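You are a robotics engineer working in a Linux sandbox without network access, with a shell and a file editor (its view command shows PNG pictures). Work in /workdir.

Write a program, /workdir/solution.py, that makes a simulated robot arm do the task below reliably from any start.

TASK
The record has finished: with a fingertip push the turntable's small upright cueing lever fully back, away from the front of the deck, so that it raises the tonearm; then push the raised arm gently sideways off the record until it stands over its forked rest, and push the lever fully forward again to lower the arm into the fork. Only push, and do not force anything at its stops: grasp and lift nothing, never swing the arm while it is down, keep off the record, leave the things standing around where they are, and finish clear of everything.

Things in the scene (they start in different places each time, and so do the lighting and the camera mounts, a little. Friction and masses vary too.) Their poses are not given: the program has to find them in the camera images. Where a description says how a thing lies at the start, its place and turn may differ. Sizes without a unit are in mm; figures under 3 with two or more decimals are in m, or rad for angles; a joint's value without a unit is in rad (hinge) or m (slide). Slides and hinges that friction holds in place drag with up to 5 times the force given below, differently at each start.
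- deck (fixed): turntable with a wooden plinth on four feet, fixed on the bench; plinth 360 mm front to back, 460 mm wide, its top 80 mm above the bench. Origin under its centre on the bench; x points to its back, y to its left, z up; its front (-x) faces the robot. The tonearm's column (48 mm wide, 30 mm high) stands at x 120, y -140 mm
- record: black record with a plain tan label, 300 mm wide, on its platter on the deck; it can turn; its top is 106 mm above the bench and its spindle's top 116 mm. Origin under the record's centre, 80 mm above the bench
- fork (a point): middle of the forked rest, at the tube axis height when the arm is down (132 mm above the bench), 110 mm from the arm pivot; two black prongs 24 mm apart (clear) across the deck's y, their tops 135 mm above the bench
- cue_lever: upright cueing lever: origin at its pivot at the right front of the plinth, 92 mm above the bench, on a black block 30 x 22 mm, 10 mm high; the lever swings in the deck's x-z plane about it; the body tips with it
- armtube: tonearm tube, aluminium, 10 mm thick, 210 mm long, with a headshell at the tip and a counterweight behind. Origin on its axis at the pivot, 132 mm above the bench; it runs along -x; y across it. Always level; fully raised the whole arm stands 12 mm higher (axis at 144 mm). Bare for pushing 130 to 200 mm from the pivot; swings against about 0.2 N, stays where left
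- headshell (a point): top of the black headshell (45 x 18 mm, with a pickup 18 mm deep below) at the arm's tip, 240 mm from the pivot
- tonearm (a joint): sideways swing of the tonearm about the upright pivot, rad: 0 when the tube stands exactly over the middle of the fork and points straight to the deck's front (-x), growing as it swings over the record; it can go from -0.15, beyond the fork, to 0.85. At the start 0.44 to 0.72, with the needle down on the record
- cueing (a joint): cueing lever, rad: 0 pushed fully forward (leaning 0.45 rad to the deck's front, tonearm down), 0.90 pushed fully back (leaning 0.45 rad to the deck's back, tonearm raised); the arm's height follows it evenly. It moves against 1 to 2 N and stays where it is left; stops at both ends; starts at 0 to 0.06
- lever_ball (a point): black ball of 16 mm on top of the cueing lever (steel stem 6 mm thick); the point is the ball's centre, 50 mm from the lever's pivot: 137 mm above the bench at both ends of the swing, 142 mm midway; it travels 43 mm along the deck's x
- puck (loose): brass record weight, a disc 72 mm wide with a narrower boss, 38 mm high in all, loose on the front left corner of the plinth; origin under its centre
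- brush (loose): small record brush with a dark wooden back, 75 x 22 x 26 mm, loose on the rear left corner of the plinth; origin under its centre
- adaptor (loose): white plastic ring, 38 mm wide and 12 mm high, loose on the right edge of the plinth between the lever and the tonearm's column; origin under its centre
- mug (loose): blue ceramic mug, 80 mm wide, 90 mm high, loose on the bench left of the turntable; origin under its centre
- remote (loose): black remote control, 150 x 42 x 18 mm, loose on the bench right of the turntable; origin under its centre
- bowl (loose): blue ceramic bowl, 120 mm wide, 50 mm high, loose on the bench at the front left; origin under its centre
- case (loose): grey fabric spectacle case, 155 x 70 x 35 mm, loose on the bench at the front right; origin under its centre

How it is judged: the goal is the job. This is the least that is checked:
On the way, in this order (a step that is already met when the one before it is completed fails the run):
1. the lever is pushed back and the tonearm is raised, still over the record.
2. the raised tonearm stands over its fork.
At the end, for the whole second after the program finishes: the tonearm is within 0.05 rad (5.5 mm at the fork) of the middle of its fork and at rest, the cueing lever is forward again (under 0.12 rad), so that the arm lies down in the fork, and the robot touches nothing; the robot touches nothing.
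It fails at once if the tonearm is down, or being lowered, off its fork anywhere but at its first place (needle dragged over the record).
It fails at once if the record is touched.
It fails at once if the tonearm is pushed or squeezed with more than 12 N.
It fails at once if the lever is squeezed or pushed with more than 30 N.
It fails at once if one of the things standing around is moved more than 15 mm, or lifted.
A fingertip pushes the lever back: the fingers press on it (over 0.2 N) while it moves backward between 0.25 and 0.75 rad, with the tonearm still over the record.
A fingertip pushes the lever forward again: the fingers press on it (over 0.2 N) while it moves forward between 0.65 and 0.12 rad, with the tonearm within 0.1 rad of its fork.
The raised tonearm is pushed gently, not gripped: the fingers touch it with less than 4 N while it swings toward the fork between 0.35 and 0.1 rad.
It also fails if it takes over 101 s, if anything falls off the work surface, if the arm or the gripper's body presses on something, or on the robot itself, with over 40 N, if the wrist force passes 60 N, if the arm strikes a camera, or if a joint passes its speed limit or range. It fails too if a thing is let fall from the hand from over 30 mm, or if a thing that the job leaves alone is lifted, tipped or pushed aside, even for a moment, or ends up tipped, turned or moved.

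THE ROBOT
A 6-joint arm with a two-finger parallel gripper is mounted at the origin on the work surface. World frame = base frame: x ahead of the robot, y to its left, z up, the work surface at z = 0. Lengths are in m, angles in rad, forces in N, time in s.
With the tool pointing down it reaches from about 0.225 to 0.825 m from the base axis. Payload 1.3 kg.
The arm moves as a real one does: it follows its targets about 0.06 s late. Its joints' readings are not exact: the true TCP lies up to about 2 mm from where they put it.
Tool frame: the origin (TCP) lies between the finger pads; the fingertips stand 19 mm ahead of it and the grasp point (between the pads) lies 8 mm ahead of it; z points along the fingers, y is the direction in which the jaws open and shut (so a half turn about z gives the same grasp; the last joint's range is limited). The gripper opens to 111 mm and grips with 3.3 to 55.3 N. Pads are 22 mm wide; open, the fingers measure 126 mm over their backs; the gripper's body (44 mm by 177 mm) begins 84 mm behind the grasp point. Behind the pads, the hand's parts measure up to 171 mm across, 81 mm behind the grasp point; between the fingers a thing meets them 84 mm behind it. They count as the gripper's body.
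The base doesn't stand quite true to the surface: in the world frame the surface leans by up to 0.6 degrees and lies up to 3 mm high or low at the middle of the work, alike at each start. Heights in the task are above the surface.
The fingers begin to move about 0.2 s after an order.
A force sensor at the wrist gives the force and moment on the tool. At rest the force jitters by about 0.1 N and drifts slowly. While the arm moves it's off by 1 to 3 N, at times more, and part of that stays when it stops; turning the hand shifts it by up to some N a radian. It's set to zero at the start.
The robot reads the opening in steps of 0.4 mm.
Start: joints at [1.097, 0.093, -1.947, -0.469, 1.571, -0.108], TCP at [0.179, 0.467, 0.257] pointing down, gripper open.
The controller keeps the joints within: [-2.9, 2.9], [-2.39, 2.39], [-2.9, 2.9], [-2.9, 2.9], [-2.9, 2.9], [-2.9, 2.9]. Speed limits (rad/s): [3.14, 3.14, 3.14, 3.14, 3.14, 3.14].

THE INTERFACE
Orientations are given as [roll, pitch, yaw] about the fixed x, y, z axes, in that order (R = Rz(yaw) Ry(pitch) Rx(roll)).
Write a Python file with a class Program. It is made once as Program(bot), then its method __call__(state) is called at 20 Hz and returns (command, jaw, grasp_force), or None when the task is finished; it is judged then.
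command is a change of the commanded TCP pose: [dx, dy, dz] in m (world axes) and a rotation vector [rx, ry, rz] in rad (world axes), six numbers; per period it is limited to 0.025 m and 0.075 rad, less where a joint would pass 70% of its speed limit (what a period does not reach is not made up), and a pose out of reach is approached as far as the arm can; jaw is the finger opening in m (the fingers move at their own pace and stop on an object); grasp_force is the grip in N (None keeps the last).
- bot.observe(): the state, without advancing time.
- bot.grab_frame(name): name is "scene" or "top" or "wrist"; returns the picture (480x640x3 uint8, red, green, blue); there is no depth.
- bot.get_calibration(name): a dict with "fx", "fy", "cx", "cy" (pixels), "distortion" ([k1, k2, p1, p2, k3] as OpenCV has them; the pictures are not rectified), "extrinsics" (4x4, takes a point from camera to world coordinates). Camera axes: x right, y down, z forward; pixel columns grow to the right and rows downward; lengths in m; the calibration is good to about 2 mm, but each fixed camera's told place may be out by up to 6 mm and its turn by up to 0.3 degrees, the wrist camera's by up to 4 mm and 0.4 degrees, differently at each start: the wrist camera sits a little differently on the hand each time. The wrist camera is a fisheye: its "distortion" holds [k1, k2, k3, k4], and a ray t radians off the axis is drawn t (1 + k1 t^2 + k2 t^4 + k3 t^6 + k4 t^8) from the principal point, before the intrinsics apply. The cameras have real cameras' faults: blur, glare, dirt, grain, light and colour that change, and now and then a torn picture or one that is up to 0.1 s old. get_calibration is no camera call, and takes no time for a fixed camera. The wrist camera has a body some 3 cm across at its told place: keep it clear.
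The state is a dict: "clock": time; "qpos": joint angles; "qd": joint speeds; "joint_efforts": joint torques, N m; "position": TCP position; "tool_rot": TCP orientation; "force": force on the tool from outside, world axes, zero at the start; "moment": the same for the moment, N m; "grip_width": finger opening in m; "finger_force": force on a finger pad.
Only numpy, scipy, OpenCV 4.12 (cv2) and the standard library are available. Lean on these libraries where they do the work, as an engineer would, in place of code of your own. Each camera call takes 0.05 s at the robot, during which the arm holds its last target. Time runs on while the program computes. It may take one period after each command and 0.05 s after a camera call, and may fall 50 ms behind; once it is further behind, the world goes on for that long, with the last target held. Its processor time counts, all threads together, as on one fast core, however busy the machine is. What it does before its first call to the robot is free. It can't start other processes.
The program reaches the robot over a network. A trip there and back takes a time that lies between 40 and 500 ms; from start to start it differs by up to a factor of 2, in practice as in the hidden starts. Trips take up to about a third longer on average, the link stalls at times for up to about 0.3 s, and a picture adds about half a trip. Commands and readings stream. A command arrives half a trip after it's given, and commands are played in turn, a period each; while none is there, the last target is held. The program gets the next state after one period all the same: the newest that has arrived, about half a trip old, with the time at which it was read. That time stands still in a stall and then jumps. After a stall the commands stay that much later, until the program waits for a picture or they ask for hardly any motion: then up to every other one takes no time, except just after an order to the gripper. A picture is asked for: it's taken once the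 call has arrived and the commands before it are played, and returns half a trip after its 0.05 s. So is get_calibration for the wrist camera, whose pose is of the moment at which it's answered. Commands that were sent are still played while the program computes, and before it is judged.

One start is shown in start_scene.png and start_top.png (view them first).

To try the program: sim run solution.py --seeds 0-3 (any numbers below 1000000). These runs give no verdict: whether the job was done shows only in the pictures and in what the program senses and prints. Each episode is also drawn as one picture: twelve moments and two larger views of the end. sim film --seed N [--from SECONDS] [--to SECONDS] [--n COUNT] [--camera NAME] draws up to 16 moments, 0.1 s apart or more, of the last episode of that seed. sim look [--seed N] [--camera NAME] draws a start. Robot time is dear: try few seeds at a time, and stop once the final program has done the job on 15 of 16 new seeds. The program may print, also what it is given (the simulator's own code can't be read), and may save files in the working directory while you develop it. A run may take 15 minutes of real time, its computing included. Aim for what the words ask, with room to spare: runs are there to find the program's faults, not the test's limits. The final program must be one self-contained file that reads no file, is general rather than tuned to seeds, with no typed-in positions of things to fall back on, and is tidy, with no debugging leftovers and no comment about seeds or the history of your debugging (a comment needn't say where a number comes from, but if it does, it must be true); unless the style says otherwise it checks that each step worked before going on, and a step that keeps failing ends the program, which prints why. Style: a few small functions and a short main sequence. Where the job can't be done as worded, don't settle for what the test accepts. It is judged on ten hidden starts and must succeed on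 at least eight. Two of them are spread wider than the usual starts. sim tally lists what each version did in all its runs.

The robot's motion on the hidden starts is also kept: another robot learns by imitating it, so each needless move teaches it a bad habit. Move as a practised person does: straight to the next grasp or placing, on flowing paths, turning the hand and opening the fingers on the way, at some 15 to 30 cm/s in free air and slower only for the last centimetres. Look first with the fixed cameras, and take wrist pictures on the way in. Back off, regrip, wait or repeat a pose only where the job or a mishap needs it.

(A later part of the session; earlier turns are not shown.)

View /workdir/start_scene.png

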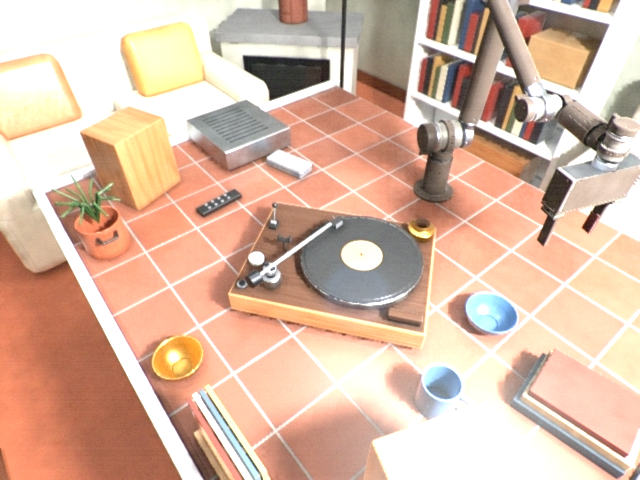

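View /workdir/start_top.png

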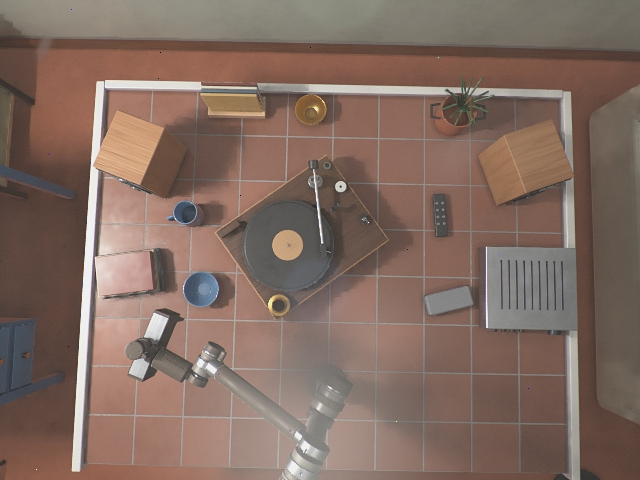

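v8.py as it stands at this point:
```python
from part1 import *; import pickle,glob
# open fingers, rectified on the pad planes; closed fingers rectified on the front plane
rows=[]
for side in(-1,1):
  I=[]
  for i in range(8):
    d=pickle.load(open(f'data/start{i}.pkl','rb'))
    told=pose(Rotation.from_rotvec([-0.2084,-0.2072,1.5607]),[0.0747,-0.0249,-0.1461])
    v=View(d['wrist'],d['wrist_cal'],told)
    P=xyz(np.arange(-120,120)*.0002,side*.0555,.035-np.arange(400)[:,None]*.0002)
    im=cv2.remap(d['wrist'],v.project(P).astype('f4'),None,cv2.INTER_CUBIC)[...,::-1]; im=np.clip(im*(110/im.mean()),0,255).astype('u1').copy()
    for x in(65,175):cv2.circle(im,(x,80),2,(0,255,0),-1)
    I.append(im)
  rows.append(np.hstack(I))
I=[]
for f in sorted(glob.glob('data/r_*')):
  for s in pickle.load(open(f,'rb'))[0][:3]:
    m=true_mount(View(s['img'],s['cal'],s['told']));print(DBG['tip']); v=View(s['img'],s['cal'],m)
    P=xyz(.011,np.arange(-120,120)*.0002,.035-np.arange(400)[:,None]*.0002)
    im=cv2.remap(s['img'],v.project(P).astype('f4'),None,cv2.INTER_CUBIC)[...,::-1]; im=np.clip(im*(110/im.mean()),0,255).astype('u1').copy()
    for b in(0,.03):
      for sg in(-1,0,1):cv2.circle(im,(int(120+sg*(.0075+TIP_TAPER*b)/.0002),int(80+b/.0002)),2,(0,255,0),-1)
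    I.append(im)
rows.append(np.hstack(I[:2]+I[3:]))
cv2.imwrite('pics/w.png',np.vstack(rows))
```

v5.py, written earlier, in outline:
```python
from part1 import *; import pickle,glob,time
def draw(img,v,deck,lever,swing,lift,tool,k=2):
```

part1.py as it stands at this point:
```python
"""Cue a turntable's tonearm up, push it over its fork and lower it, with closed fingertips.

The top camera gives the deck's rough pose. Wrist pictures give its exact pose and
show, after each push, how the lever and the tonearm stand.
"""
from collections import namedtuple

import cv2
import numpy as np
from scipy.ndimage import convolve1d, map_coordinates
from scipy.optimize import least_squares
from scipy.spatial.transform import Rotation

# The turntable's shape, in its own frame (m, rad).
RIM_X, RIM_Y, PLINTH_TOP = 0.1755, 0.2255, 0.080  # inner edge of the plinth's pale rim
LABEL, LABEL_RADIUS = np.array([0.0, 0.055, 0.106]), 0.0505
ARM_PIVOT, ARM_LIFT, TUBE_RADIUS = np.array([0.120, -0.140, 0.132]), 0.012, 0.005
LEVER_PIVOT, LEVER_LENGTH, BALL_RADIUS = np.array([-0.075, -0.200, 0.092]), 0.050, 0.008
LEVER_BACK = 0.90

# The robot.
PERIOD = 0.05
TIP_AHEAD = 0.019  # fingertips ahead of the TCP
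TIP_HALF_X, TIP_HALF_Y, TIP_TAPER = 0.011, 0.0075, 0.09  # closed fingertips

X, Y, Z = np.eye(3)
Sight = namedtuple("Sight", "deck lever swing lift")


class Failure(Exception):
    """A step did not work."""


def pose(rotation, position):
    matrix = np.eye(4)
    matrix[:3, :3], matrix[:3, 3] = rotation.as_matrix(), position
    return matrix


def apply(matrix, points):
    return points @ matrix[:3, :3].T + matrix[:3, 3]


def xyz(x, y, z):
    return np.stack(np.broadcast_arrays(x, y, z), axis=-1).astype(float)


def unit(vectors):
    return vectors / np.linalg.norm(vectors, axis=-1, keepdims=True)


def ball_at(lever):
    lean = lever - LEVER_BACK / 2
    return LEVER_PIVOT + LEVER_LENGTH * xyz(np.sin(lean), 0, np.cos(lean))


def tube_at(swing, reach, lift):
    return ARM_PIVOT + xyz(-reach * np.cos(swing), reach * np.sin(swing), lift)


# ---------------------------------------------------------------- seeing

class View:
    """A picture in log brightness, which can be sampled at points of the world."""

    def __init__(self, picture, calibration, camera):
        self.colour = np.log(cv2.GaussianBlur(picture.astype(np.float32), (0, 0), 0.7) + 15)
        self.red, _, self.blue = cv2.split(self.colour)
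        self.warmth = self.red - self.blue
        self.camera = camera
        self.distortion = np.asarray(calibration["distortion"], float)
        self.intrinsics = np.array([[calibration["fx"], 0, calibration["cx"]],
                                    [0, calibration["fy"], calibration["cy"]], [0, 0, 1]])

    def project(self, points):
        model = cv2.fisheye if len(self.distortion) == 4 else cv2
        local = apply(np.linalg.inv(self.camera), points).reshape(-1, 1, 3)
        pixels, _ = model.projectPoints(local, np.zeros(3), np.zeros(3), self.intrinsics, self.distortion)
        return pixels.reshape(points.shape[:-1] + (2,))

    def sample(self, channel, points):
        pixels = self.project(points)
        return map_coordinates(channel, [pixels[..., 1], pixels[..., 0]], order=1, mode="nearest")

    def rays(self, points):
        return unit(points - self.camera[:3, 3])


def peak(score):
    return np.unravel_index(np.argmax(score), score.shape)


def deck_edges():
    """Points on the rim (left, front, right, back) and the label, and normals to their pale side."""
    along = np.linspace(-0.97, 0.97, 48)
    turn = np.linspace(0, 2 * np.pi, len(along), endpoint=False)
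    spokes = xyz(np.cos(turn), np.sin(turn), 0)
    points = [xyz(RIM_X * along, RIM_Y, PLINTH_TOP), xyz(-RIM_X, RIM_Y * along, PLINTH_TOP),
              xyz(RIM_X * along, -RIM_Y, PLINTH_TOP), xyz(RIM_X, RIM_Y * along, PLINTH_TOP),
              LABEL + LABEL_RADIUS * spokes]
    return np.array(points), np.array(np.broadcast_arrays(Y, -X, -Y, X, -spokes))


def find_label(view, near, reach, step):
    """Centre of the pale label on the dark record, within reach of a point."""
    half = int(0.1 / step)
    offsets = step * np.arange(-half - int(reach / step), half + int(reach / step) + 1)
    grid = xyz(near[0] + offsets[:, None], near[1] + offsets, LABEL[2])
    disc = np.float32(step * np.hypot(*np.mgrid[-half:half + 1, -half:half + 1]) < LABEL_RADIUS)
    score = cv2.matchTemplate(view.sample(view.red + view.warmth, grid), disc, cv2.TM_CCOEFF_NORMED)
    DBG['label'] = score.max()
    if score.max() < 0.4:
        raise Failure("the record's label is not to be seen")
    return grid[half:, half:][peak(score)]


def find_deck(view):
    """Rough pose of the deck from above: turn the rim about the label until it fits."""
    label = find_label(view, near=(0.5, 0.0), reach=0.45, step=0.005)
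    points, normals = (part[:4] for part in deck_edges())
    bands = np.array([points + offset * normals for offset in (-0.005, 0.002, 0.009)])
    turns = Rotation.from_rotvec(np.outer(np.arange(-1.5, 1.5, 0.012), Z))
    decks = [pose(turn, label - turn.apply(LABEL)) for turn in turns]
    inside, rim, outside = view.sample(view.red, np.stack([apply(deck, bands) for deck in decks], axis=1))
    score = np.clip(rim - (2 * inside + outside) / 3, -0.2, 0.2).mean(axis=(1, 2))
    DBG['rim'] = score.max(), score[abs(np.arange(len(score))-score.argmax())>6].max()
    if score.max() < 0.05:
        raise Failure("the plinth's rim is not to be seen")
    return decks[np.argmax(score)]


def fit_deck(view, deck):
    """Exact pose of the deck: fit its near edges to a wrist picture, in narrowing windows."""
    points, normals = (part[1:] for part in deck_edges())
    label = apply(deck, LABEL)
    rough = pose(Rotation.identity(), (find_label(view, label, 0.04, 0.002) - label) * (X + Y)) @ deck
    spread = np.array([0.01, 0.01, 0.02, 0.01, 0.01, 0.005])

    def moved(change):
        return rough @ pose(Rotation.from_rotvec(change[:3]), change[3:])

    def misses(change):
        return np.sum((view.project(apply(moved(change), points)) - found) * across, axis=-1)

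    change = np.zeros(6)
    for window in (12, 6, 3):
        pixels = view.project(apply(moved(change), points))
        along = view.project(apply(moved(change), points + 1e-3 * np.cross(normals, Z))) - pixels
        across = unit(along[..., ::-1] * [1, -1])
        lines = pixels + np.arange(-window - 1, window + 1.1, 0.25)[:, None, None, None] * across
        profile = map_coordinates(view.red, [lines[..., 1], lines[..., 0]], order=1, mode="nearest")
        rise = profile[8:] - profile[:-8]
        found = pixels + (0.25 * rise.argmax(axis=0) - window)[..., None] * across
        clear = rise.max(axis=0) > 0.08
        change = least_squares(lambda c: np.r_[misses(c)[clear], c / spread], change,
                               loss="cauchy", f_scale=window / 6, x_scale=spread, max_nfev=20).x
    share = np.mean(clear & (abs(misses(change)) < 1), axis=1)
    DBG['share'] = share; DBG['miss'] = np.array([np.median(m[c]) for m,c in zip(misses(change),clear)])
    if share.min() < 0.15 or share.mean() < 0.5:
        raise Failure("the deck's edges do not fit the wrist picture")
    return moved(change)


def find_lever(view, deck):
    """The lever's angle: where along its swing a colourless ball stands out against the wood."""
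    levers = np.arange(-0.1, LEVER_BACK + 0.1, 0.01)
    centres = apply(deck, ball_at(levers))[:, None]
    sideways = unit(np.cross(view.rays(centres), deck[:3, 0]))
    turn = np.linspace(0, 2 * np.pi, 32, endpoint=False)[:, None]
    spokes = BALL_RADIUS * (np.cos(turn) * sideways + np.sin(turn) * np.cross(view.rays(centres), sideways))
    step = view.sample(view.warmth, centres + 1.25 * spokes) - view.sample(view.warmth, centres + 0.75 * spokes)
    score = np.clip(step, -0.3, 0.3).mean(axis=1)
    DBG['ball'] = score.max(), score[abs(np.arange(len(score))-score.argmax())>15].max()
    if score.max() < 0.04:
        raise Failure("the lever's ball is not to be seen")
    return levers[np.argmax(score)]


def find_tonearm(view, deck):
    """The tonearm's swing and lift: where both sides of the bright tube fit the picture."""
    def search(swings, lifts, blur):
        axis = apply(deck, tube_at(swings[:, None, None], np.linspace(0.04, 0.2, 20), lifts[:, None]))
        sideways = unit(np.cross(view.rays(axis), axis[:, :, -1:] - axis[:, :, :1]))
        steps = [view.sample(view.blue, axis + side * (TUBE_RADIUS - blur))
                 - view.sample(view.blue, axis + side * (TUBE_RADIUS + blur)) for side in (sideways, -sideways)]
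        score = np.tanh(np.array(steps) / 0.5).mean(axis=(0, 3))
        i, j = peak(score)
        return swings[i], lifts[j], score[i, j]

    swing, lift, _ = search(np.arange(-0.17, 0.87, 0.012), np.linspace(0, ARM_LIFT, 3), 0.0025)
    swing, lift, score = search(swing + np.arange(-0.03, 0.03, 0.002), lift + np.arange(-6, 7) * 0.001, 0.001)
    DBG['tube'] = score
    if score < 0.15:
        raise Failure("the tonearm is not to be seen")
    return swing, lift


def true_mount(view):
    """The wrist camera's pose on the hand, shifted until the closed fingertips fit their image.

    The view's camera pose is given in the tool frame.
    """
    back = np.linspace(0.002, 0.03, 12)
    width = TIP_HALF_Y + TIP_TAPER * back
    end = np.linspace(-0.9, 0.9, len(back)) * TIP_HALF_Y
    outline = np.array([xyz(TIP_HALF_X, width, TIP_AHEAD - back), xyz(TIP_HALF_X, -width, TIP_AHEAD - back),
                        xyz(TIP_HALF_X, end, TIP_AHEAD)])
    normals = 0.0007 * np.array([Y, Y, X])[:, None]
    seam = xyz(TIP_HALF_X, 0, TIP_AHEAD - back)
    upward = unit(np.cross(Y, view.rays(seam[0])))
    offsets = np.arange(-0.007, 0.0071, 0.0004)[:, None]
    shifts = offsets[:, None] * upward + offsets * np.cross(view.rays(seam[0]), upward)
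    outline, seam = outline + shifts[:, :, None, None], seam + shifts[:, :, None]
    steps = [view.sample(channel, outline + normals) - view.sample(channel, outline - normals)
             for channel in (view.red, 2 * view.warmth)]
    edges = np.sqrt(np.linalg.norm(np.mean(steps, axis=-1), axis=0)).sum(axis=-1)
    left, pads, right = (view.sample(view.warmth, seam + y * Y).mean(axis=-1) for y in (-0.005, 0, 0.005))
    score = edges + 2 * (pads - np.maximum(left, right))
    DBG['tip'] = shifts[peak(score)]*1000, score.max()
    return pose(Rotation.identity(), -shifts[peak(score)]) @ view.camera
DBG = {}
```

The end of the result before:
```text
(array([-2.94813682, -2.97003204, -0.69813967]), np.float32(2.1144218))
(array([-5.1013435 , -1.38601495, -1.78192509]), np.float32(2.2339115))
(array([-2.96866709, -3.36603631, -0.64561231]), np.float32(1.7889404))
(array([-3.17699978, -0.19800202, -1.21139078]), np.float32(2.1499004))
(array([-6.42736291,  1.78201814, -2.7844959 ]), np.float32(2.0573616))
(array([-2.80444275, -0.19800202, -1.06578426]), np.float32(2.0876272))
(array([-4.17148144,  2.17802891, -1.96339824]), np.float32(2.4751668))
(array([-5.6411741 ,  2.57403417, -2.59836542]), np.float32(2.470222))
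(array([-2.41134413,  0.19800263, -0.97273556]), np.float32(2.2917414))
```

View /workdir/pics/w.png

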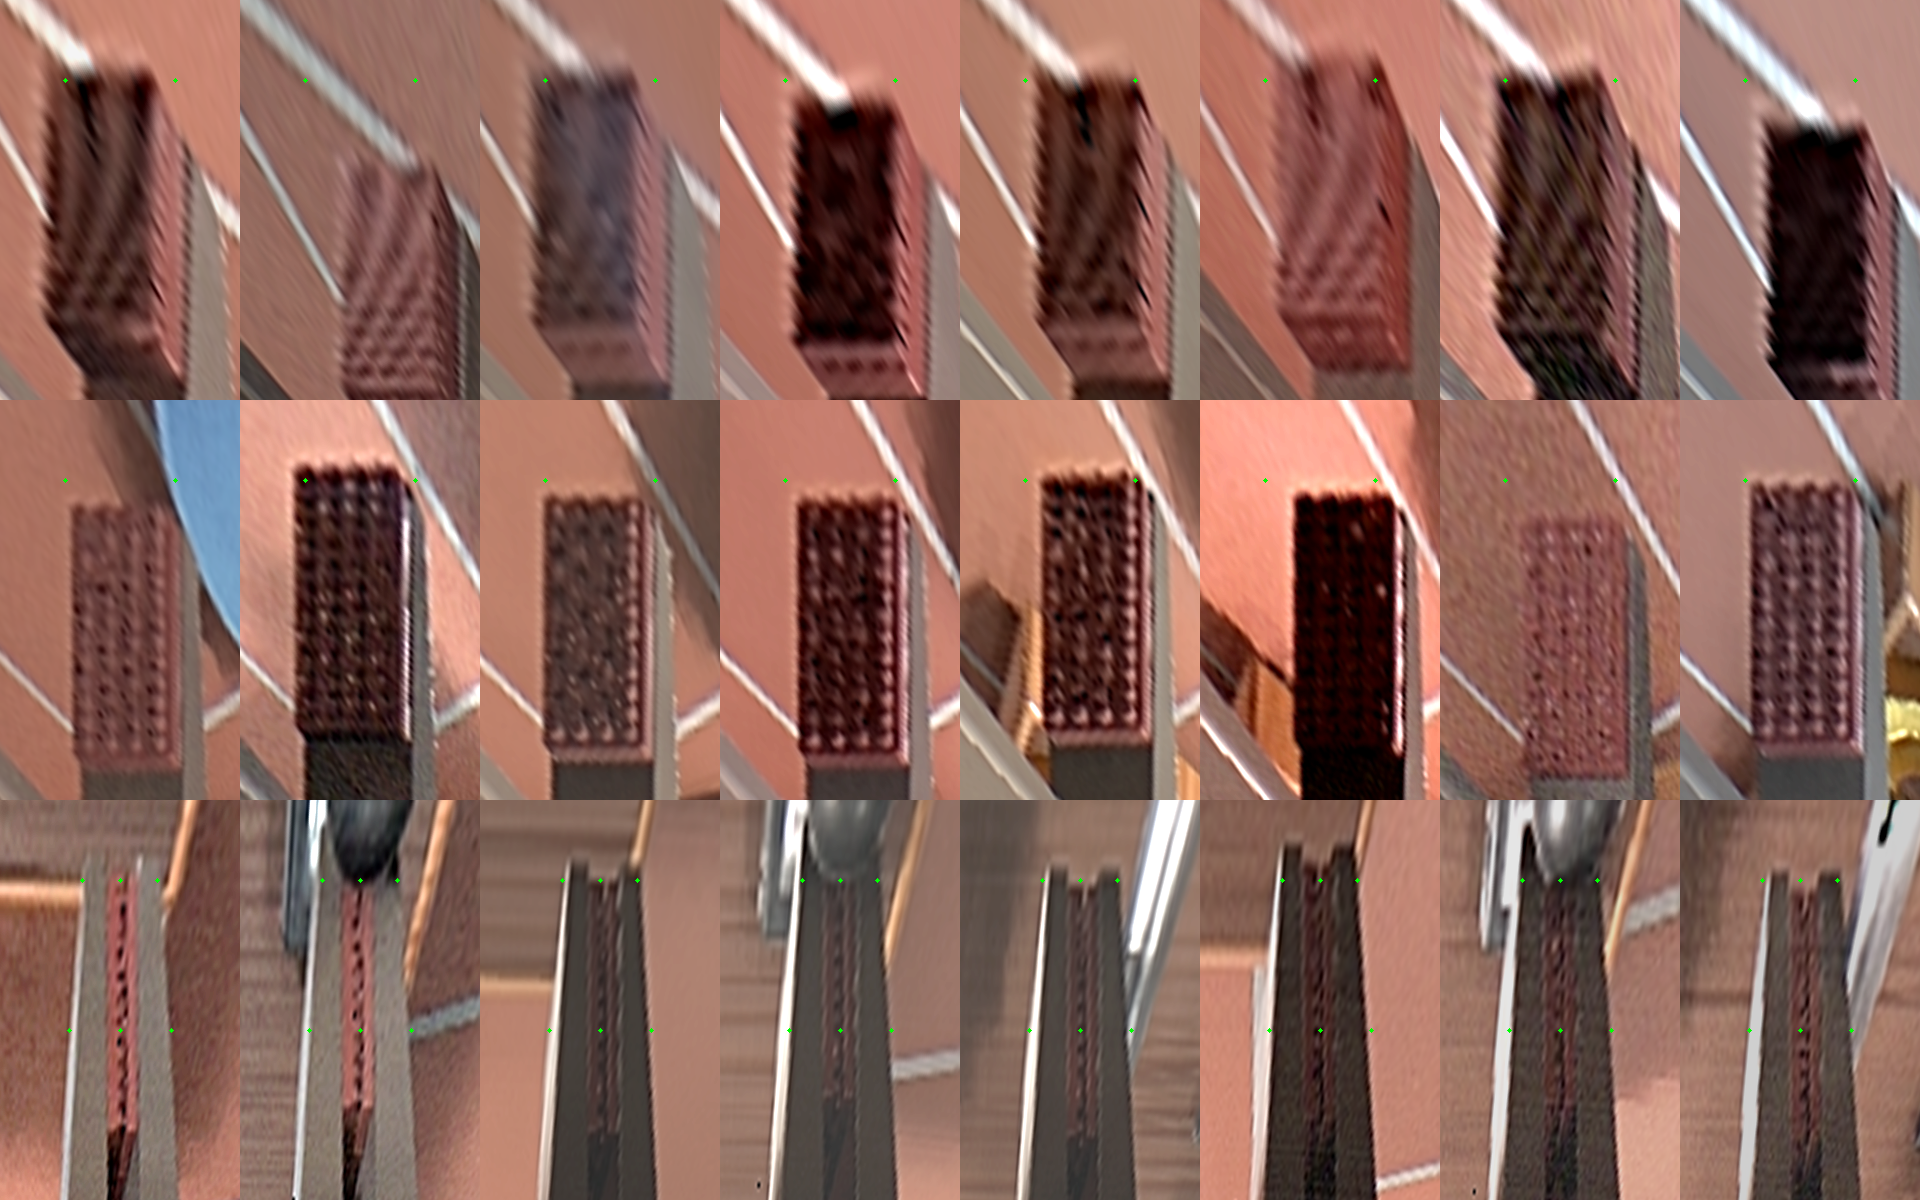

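```bash
cd /workdir; python3 - <<'E'
s=open('part1.py').read()
a=s.index('def find_label'); b=s.index('def find_deck')
s=s[:a]+'''def find_label(view):
    """Centre of the tan label on the dark record, anywhere in the arm's reach."""
    step, half = 0.005, 20
    grid = xyz(np.arange(0.0, 1.0, step)[:, None], np.arange(-0.6, 0.6, step), LABEL[2])
    disc = np.float32(step * np.hypot(*np.mgrid[-half:half + 1, -half:half + 1]) < LABEL_RADIUS)
    score = cv2.matchTemplate(view.sample(view.red + view.warmth, grid), disc, cv2.TM_CCOEFF_NORMED)
    DBG['label'] = score.max()
    if score.max() < 0.5:
        raise Failure("the record's label is not to be seen")
    return grid[half:, half:][peak(score)]


'''+s[b:]
s=s.replace('find_label(view, near=(0.5, 0.0), reach=0.45, step=0.005)','find_label(view)')
a=s.index('def fit_deck'); b=s.index('    def moved')
s=s[:a]+'''def slide_deck(view, deck):
    """Slide the deck's rough pose over the bench to where its edges best meet a wrist picture."""
    points, normals = (part[1:, ::2] for part in deck_edges())
    offsets = np.arange(-0.027, 0.0271, 0.0015)
    shifts = xyz(offsets[:, None], offsets, 0)
    pale, dark = (view.sample(view.red, apply(deck, points + side * normals) + shifts[:, :, None, None])
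                  for side in (0.002, -0.002))
    score = np.clip(pale - dark, -0.25, 0.25).mean(axis=(2, 3))
    return translation(shifts[peak(cv2.GaussianBlur(score, (0, 0), 1))]) @ deck


def fit_deck(view, deck, windows, doubt):
    """Fit the deck's edges to a wrist picture, within windows (pixels) and about doubt (m)."""
    points, normals = (part[1:] for part in deck_edges())
    spread = doubt * np.array([2, 2, 3, 1, 1, 1])

'''+s[b:]
s=s.replace('return rough @','return deck @').replace('in (12, 6, 3)','in windows').replace('rise.max(axis=0) > 0.08','rise.max(axis=0) > 0.05')
s=s.replace('share.min() < 0.15 or share.mean() < 0.5','np.sort(share)[1] < 0.2 or share.mean() < 0.4')
s=s.replace('''def apply(''','''def translation(shift):
    return pose(Rotation.identity(), shift)


def apply(''')
a=s.index('    back = np.linspace(0.002')
s=s[:a]+'''    back = np.linspace(0.002, 0.03, 10)
    width = TIP_HALF_Y + TIP_TAPER * back
    end = TIP_HALF_Y * np.linspace(0.55, 0.9, len(back))  # the pads between the two ends are recessed
    outline = np.array([xyz(TIP_HALF_X, side * y, z) for y, z in ((width, TIP_AHEAD - back), (end, TIP_AHEAD))
                        for side in (1, -1)])
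    normals = 0.0007 * np.array([Y, Y, X, X])[:, None]
    seam = xyz(TIP_HALF_X, 0, TIP_AHEAD - 0.004 - back)
    ray = view.rays(seam[0])
    upward = unit(np.cross(Y, ray))
    offsets = np.arange(-0.007, 0.0071, 0.0004)[:, None]
    shifts = offsets[:, None] * upward + offsets * np.cross(ray, upward)
    outline, seam = outline + shifts[:, :, None, None], seam + shifts[:, :, None]
    steps = [view.sample(channel, outline + normals) - view.sample(channel, outline - normals)
             for channel in (view.red, 2 * view.warmth)]
    edges = np.sqrt(np.linalg.norm(np.mean(steps, axis=-1), axis=0)).sum(axis=-1)
    left, pads, right = (view.sample(view.warmth, seam + y * Y).mean(axis=-1) for y in (-0.005, 0, 0.005))
    score = edges + 2 * (pads - np.maximum(left, right))
    DBG['tip'] = (shifts[peak(score)]*1000).round(1), round(float(score.max()),2)
    return translation(-shifts[peak(score)]) @ view.camera
DBG = {}
'''
s=s.replace('0.011, 0.0075, 0.09','0.011, 0.007, 0.1')
open('part1.py','w').write(s)
E
sed -i 's/\.0075+TIP/.007+TIP/' v8.py v5.py; python3 v8.py
cat > v9.py <<'E'
from v5 import *; import sys
I=[]
for f in sorted(glob.glob('data/r_*')):
  S=pickle.load(open(f,'rb'))[0]; print(f)
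  for k,s in enumerate(S):
    t=time.process_time()
    if k==0: m=true_mount(View(s['img'],s['cal'],s['told']))
    v=View(s['img'],s['cal'],s['tool']@m)
    try:
      if k==0: deck=fit_deck(v,slide_deck(v,s['deck']),(8,5,3),.005)
      else: deck=fit_deck(v,deck,(4,3),.001)
      l=find_lever(v,deck); w,h=find_tonearm(v,deck)
    except Failure as e: print(e,DBG); continue
    print(apply(deck,LEVER_PIVOT),Rotation.from_matrix(deck[:3,:3]).as_rotvec(),np.array([l,w,h,time.process_time()-t]),DBG['share'].round(2),np.round(DBG['ball'],2),'%.2f'%DBG['tube'])
E
python3 v9.py
```

View /workdir/pics/w.png

```text
(array([-1.5, -3.4, -0.1]), 2.46)
(array([-4.4, -1.8, -1.5]), 2.66)
(array([-1.5, -3.4, -0.1]), 2.32)
(array([-2.7,  1. , -1.2]), 2.81)
(array([-5.3,  1.4, -2.3]), 2.4)
(array([-2.4,  1. , -1.1]), 2.75)
(array([-2. ,  1.4, -1. ]), 3.3)
(array([-4.2,  2.2, -2. ]), 2.99)
(array([-2. ,  0.2, -0.8]), 3.04)
data/r_0.3168.pkl
[ 0.4538 -0.151   0.0921] [ 0.0029  0.0021 -0.2161] [ 0.03    0.62   -0.001   0.1799] [0.83 1.   0.69 1.  ] [0.23 0.08] 0.51
[ 0.4532 -0.1505  0.0921] [ 0.0023 -0.0013 -0.2168] [0.92   0.624  0.01   0.0191] [0.75 0.79 0.67 1.  ] [0.17 0.1 ] 0.47
[ 0.4522 -0.1497  0.0922] [-0.0001 -0.0002 -0.2163] [ 0.89   -0.028   0.006   0.0212] [0.04 0.75 0.83 1.  ] [0.24 0.08] 0.47
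data/r_0.3280.pkl
[ 0.4647 -0.1577  0.0913] [-0.0075  0.0067 -0.1237] [ 0.02    0.628  -0.001   0.0787] [0.9  0.98 0.85 0.71] [0.22 0.08] 0.51
[ 0.464  -0.1571  0.091 ] [-0.0091  0.005  -0.1239] [0.95   0.634  0.01   0.0252] [0.75 0.77 0.83 0.33] [0.09 0.05] 0.32
[ 0.4618 -0.1559  0.0907] [-0.0106 -0.0024 -0.1243] [ 0.91   -0.01    0.011   0.0209] [0.1  0.77 0.96 0.83] [0.21 0.06] 0.45
data/r_0.3352.pkl
[ 0.4334 -0.1807  0.0924] [ 0.007   0.0013 -0.2146] [ 0.02   0.48  -0.001  0.075] [0.85 0.9  0.79 1.  ] [0.27 0.08] 0.81
[ 0.433  -0.1805  0.0922] [ 0.0063  0.0006 -0.2149] [0.89   0.494  0.009  0.0164] [0.44 0.71 0.81 0.6 ] [0.15 0.07] 0.51
[ 0.4321 -0.1806  0.0898] [ 0.0052 -0.0076 -0.2135] [0.87   0.002  0.008  0.0203] [0.75 0.77 0.92 0.29] [0.26 0.08] 0.60
```

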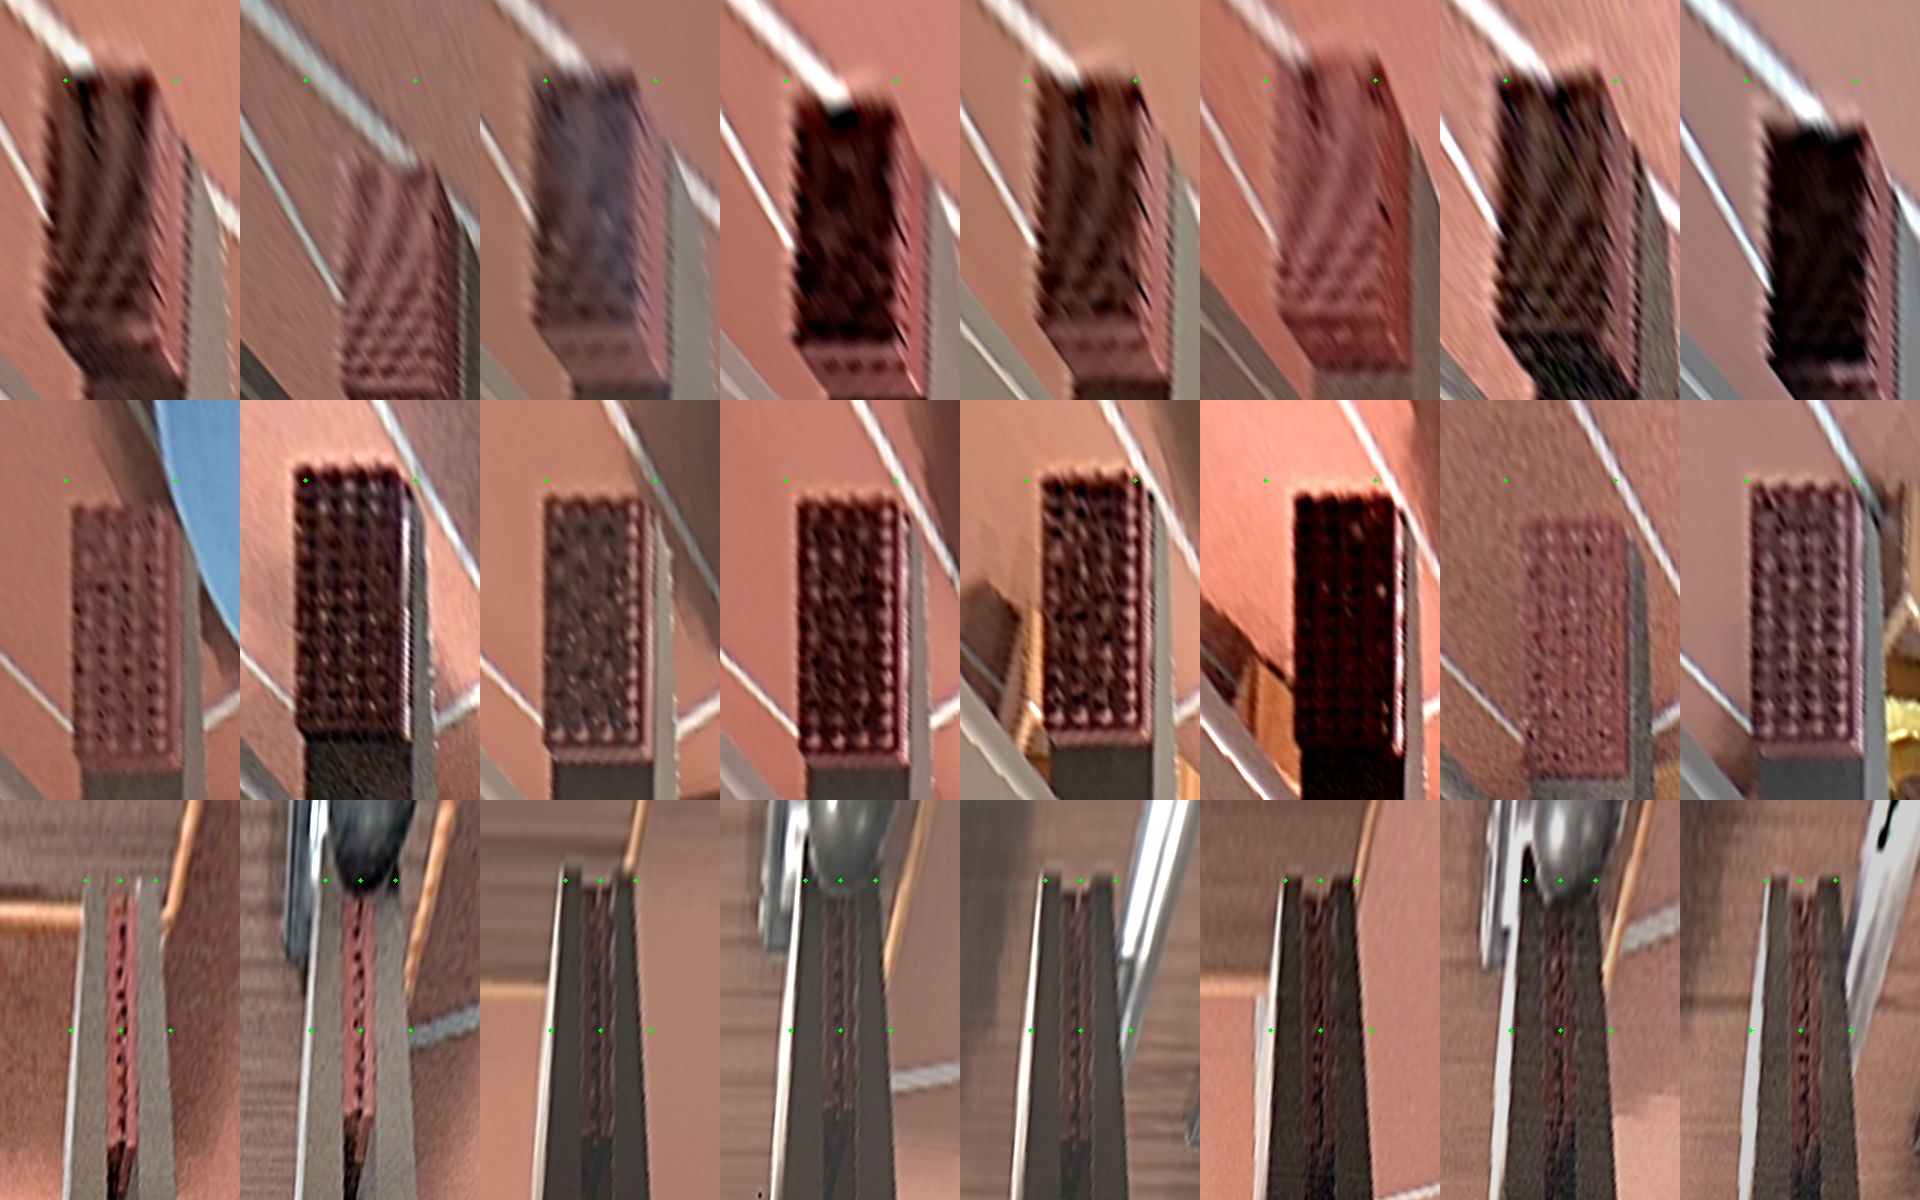

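```bash
cd /workdir; cat > solution.py <<'E'
"""Cue a turntable's tonearm up, push it over its fork and lower it, with closed fingertips.

The top camera gives the deck's rough pose. Wrist pictures give its exact pose and show,
after each push, how the lever and the tonearm stand. The lever's stops are found by touch.
Lengths are in m, angles in rad, forces in N and times in s.
"""
from collections import deque, namedtuple

import cv2
import numpy as np
from scipy.ndimage import convolve1d, map_coordinates
from scipy.optimize import least_squares
from scipy.spatial.transform import Rotation

# The turntable's shape, in its own frame.
RIM_X, RIM_Y, PLINTH_TOP = 0.1755, 0.2255, 0.080  # inner edge of the plinth's pale rim
LABEL, LABEL_RADIUS = np.array([0.0, 0.055, 0.106]), 0.0505
ARM_PIVOT, ARM_LIFT, TUBE_RADIUS = np.array([0.120, -0.140, 0.132]), 0.012, 0.005
LEVER_PIVOT, LEVER_LENGTH, BALL_RADIUS = np.array([-0.075, -0.200, 0.092]), 0.050, 0.008
LEVER_FORWARD, LEVER_BACK = 0.0, 0.90

# The robot.
PERIOD = 0.05
START_TCP, START_YAW = np.array([0.179, 0.467, 0.257]), 1.205  # commanded; the idle arm sags below it
TIP_AHEAD = 0.019  # fingertips ahead of the TCP
TIP_HALF_X, TIP_HALF_Y, TIP_TAPER = 0.010, 0.007, 0.1  # closed fingertips as the camera sees them
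TOUCH_X, TOUCH_Y = 0.0115, 0.009  # from their middle to where they touch the ball and the tube
GRIP_FORCE = 10.0

# The job.
FAST, NEAR, PUSH, CREEP = 0.27, 0.15, 0.055, 0.003  # speeds
PUSH_HEIGHT, CLEAR_HEIGHT = 0.131, 0.175  # of the fingertips
PUSH_REACH = 0.165  # from the tonearm's pivot
LEVER_TOLERANCE, SWING_TOLERANCE = 0.09, 0.025
TRIES = 3

X, Y, Z = np.eye(3)
Sight = namedtuple("Sight", "lever swing lift")


class Failure(Exception):
    """A step did not work."""


# ---------------------------------------------------------------- geometry

def pose(rotation, position):
    matrix = np.eye(4)
    matrix[:3, :3], matrix[:3, 3] = rotation.as_matrix(), position
    return matrix


def translation(shift):
    return pose(Rotation.identity(), shift)


def tool_pose(state):
    return pose(Rotation.from_euler("xyz", state["tool_rot"]), state["position"])


def apply(matrix, points):
    return points @ matrix[:3, :3].T + matrix[:3, 3]


def xyz(x, y, z):
    return np.stack(np.broadcast_arrays(x, y, z), axis=-1).astype(float)


def unit(vectors):
    return vectors / np.linalg.norm(vectors, axis=-1, keepdims=True)


def ball_at(lever):
    lean = lever - LEVER_BACK / 2
    return LEVER_PIVOT + LEVER_LENGTH * xyz(np.sin(lean), 0, np.cos(lean))


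def tube_at(swing, reach, lift):
    return ARM_PIVOT + xyz(-reach * np.cos(swing), reach * np.sin(swing), lift)


def beside_ball(lever, side, gap):
    """Place of the fingertips behind (side 1) or in front of (side -1) the lever's ball."""
    x, y, _ = ball_at(lever) + side * (BALL_RADIUS + TOUCH_X + gap) * X
    return xyz(x, y, PUSH_HEIGHT)


def beside_tube(swing, side, gap):
    """Place of the fingertips left (side 1) or right (side -1) of the tonearm's tube."""
    normal = xyz(np.sin(swing), np.cos(swing), 0)
    distance = TUBE_RADIUS + abs(normal) @ [TOUCH_X, TOUCH_Y, 0] + gap
    x, y, _ = tube_at(swing, PUSH_REACH, 0) + side * distance * normal
    return xyz(x, y, PUSH_HEIGHT)


def above(point):
    return xyz(point[0], point[1], CLEAR_HEIGHT)


def deck_edges():
    """Points on the rim (left, front, right, back) and the label, and normals to their pale side."""
    along = np.linspace(-0.97, 0.97, 48)
    turn = np.linspace(0, 2 * np.pi, len(along), endpoint=False)
    spokes = xyz(np.cos(turn), np.sin(turn), 0)
    points = [xyz(RIM_X * along, RIM_Y, PLINTH_TOP), xyz(-RIM_X, RIM_Y * along, PLINTH_TOP),
              xyz(RIM_X * along, -RIM_Y, PLINTH_TOP), xyz(RIM_X, RIM_Y * along, PLINTH_TOP),
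              LABEL + LABEL_RADIUS * spokes]
    return np.array(points), np.array(np.broadcast_arrays(Y, -X, -Y, X, -spokes))


# ---------------------------------------------------------------- seeing

class View:
    """A picture in log brightness that can be sampled at points in space."""

    def __init__(self, picture, calibration, camera):
        colour = np.log(cv2.GaussianBlur(picture.astype(np.float32), (0, 0), 0.7) + 15)
        self.red, _, self.blue = cv2.split(colour)
        self.warmth = self.red - self.blue
        self.camera = camera
        self.distortion = np.asarray(calibration["distortion"], float)
        self.intrinsics = np.array([[calibration["fx"], 0, calibration["cx"]],
                                    [0, calibration["fy"], calibration["cy"]], [0, 0, 1]])

    def project(self, points):
        model = cv2.fisheye if len(self.distortion) == 4 else cv2
        local = apply(np.linalg.inv(self.camera), points.reshape(-1, 3))[:, None]
        pixels, _ = model.projectPoints(local, np.zeros(3), np.zeros(3), self.intrinsics, self.distortion)
        return pixels.reshape(points.shape[:-1] + (2,))

    def sample(self, channel, points):
        return read(channel, self.project(points))

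    def rays(self, points):
        return unit(points - self.camera[:3, 3])


def read(channel, pixels):
    return map_coordinates(channel, [pixels[..., 1], pixels[..., 0]], order=1, mode="nearest")


def best(score, least, name):
    """Index of the highest score, which must be good enough."""
    if score.max() < least:
        raise Failure(f"cannot see the {name}")
    return np.unravel_index(np.argmax(score), score.shape)


def find_label(view):
    """Centre of the tan label on the dark record, anywhere in the arm's reach."""
    step, half = 0.005, 20
    grid = xyz(np.arange(0.0, 1.0, step)[:, None], np.arange(-0.6, 0.6, step), LABEL[2])
    disc = np.float32(step * np.hypot(*np.mgrid[-half:half + 1, -half:half + 1]) < LABEL_RADIUS)
    score = cv2.matchTemplate(view.sample(view.red + view.warmth, grid), disc, cv2.TM_CCOEFF_NORMED)
    return grid[half:, half:][best(score, 0.5, "label")]


def find_deck(view):
    """Rough pose of the deck from above: turn the rim about the label until it fits."""
    label = find_label(view)
    points, normals = (part[:4] for part in deck_edges())
    bands = np.array([points + offset * normals for offset in (-0.005, 0.002, 0.009)])
    turns = Rotation.from_rotvec(np.outer(np.arange(-1.5, 1.5, 0.012), Z))
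    decks = np.array([pose(turn, label - turn.apply(LABEL)) for turn in turns])
    inside, rim, outside = view.sample(view.red, np.stack([apply(deck, bands) for deck in decks], axis=1))
    score = np.clip(rim - (2 * inside + outside) / 3, -0.2, 0.2).mean(axis=(1, 2))
    return decks[best(score, 0.04, "rim")]


def slide_deck(view, deck):
    """Slide the deck's rough pose over the bench to where its edges best meet a wrist picture."""
    points, normals = (part[1:, ::2] for part in deck_edges())
    offsets = np.linspace(-0.027, 0.027, 37)
    shifts = xyz(offsets[:, None], offsets, 0)
    pale, dark = (view.sample(view.red, apply(deck, points + side * normals) + shifts[:, :, None, None])
                  for side in (0.002, -0.002))
    score = cv2.GaussianBlur(np.clip(pale - dark, -0.25, 0.25).mean(axis=(2, 3)), (0, 0), 1)
    return translation(shifts[best(score, 0.03, "deck")]) @ deck


def fit_deck(view, deck, windows, doubt):
    """Fit the deck's edges to a wrist picture: search within windows (pixels), move it by about doubt."""
    points, normals = (part[1:] for part in deck_edges())
    spread = doubt * np.array([2, 2, 3, 1, 1, 1])

    def moved(change):
        return deck @ pose(Rotation.from_rotvec(change[:3]), change[3:])

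    def misses(change):
        return np.sum((view.project(apply(moved(change), points)) - found) * across, axis=-1)

    change = np.zeros(6)
    for window in windows:
        pixels = view.project(apply(moved(change), points))
        along = view.project(apply(moved(change), points + 1e-3 * np.cross(normals, Z))) - pixels
        across = unit(along[..., ::-1] * [1, -1])
        profile = read(view.red, pixels + np.arange(-window - 1, window + 1.1, 0.25)[:, None, None, None] * across)
        rise = profile[8:] - profile[:-8]
        found = pixels + (0.25 * rise.argmax(axis=0) - window)[..., None] * across
        clear = rise.max(axis=0) > 0.05
        change = least_squares(lambda c: np.r_[misses(c)[clear], c / spread], change,
                               loss="cauchy", f_scale=window / 6, x_scale=spread, max_nfev=20).x
    shares = np.sort(np.mean(clear & (abs(misses(change)) < 1), axis=1))
    if shares[1] < 0.2 or shares.mean() < 0.4:  # one edge may be hidden or lost in glare
        raise Failure("the deck's edges do not fit the wrist picture")
    return moved(change)


def find_lever(view, deck):
    """The lever's angle: where along its swing the black ball stands out against the wood."""
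    levers = np.arange(LEVER_FORWARD - 0.08, LEVER_BACK + 0.08, 0.01)
    centres = apply(deck, ball_at(levers))[:, None]
    rays = view.rays(centres)
    sideways = unit(np.cross(rays, deck[:3, 0]))
    turn = np.linspace(0, 2 * np.pi, 32, endpoint=False)[:, None]
    spokes = BALL_RADIUS * (np.cos(turn) * sideways + np.sin(turn) * np.cross(rays, sideways))
    outside, inside = (view.sample(view.warmth, centres + size * spokes) for size in (1.25, 0.75))
    return levers[best(np.clip(outside - inside, -0.3, 0.3).mean(axis=1), 0.03, "ball")]


def find_tonearm(view, deck):
    """The tonearm's swing and lift: where both sides of the bright grey tube fit the picture."""
    def search(swings, lifts, blur):
        axis = apply(deck, tube_at(swings[:, None, None], np.linspace(0.04, 0.2, 20), lifts[:, None]))
        sideways = unit(np.cross(view.rays(axis), axis[:, :, -1:] - axis[:, :, :1]))
        inside, outside = (view.project(axis + radius * np.array([sideways, -sideways]))
                           for radius in (TUBE_RADIUS - blur, TUBE_RADIUS + blur))
        brighter = read(view.blue, inside) - read(view.blue, outside)
        greyer = read(view.warmth, outside) - read(view.warmth, inside)
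        i, j = best((np.tanh(2 * brighter) + 4 * greyer).mean(axis=(0, 3)), 0.15, "tonearm")
        return swings[i], lifts[j]

    swing, lift = search(np.arange(-0.17, 0.87, 0.012), np.linspace(0, ARM_LIFT, 3), 0.0025)
    return search(swing + np.linspace(-0.03, 0.03, 31), lift + np.linspace(-0.006, 0.006, 13), 0.001)


def find_mount(view):
    """Shift the wrist camera (posed in the tool frame) until the closed fingertips fit their image."""
    back = np.linspace(0.002, 0.03, 10)
    end = TIP_HALF_Y * np.linspace(0.55, 0.9, len(back))  # the pads between the two ends are recessed
    outline = np.array([xyz(TIP_HALF_X, TIP_HALF_Y + TIP_TAPER * back, TIP_AHEAD - back),
                        xyz(TIP_HALF_X, end, TIP_AHEAD), xyz(TIP_HALF_X, -end, TIP_AHEAD)])
    normals = 0.0007 * np.array([Y, X, X])[:, None]
    seam = xyz(TIP_HALF_X, 0, TIP_AHEAD - 0.004 - back)
    ray = view.rays(seam[0])
    upward = unit(np.cross(Y, ray))
    offsets = np.linspace(-0.006, 0.006, 41)[:, None]
    shifts = offsets[:, None] * upward + offsets * np.cross(ray, upward)
    outline, seam = outline + shifts[:, :, None, None], seam + shifts[:, :, None]
    steps = [view.sample(channel, outline + normals) - view.sample(channel, outline - normals)
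             for channel in (view.red, 2 * view.warmth)]
    edges = np.sqrt(np.linalg.norm(np.mean(steps, axis=-1), axis=0)).sum(axis=-1)
    left, pads, right = (view.sample(view.warmth, seam + y * Y).mean(axis=-1) for y in (-0.005, 0, 0.005))
    score = edges + 2 * (pads - np.maximum(left, right))
    return translation(-shifts[best(score, 0.7, "fingertips")]) @ view.camera


def from_picture(bot, camera, interpret):
    """Interpret a picture, taking another one if it is spoilt."""
    for _ in range(2 * TRIES):
        try:
            return interpret(bot.grab_frame(camera))
        except Failure as failure:
            reason = failure
    raise reason


# ---------------------------------------------------------------- moving

class Robot:
    """The hand, pointing down and square to the deck. Its motions are generators of commands."""

    def __init__(self, bot):
        self.bot = bot
        self.target, self.yaw = START_TCP - TIP_AHEAD * Z, START_YAW
        self.forces = deque(maxlen=5)  # latest forces on the fingers
        self.mount = self.calibration = None
        top = bot.get_calibration("top")
        self.deck = from_picture(bot, "top", lambda picture: find_deck(View(picture, top, top["extrinsics"])))

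    @property
    def tip(self):
        """Commanded place of the fingertips in the deck's frame."""
        return apply(np.linalg.inv(self.deck), self.target)

    def move(self, *legs, blend=0.4):
        """Take the fingertips along legs (point in the deck's frame, speed), smoothed over blend seconds."""
        points = np.array([self.target] + [apply(self.deck, point) for point, _ in legs])
        lengths = np.linalg.norm(np.diff(points, axis=0), axis=1)
        times = np.r_[0, np.cumsum(lengths / [speed for _, speed in legs])]
        yaws = np.interp(times, times[[0, -1]], [self.yaw, np.arctan2(self.deck[1, 0], self.deck[0, 0])])
        ticks = np.arange(-blend / 2, times[-1] + blend / 2 + PERIOD, PERIOD)
        path = np.array([np.interp(ticks, times, values) for values in (*points.T, yaws)])
        window = np.hanning(round(blend / PERIOD) + 3)
        for step in convolve1d(path, window / window.sum(), mode="nearest").T[1:]:
            command = np.r_[step[:3] - self.target, 0, 0, step[3] - self.yaw]
            self.target, self.yaw = step[:3], step[3]
            yield command

    def look(self):
        """Let the hand settle, then see how the lever and the tonearm stand."""
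        yield from np.zeros((4, 6))
        return from_picture(self.bot, "wrist", self.interpret)

    def interpret(self, picture):
        if self.mount is None:
            self.calibration = self.bot.get_calibration("wrist")
            tool = tool_pose(self.bot.observe())
            mount = find_mount(View(picture, self.calibration, np.linalg.inv(tool) @ self.calibration["extrinsics"]))
            view = View(picture, self.calibration, tool @ mount)
            deck = fit_deck(view, slide_deck(view, self.deck), windows=(8, 5, 3), doubt=0.005)
        else:
            mount = self.mount
            view = View(picture, self.calibration, tool_pose(self.bot.observe()) @ mount)
            deck = fit_deck(view, self.deck, windows=(4, 3), doubt=0.001)
        sight = Sight(find_lever(view, deck), *find_tonearm(view, deck))
        self.mount, self.deck = mount, deck
        return sight


def way_to(robot, point):
    """Legs that bring the fingertips to a point: straight if it is close, else over the tonearm and lever."""
    if np.linalg.norm((point - robot.tip)[:2]) < 0.035:
        return [(point, NEAR)]
    return [(above(robot.tip), NEAR), (above(point), FAST), (point, NEAR)]
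E
echo
```

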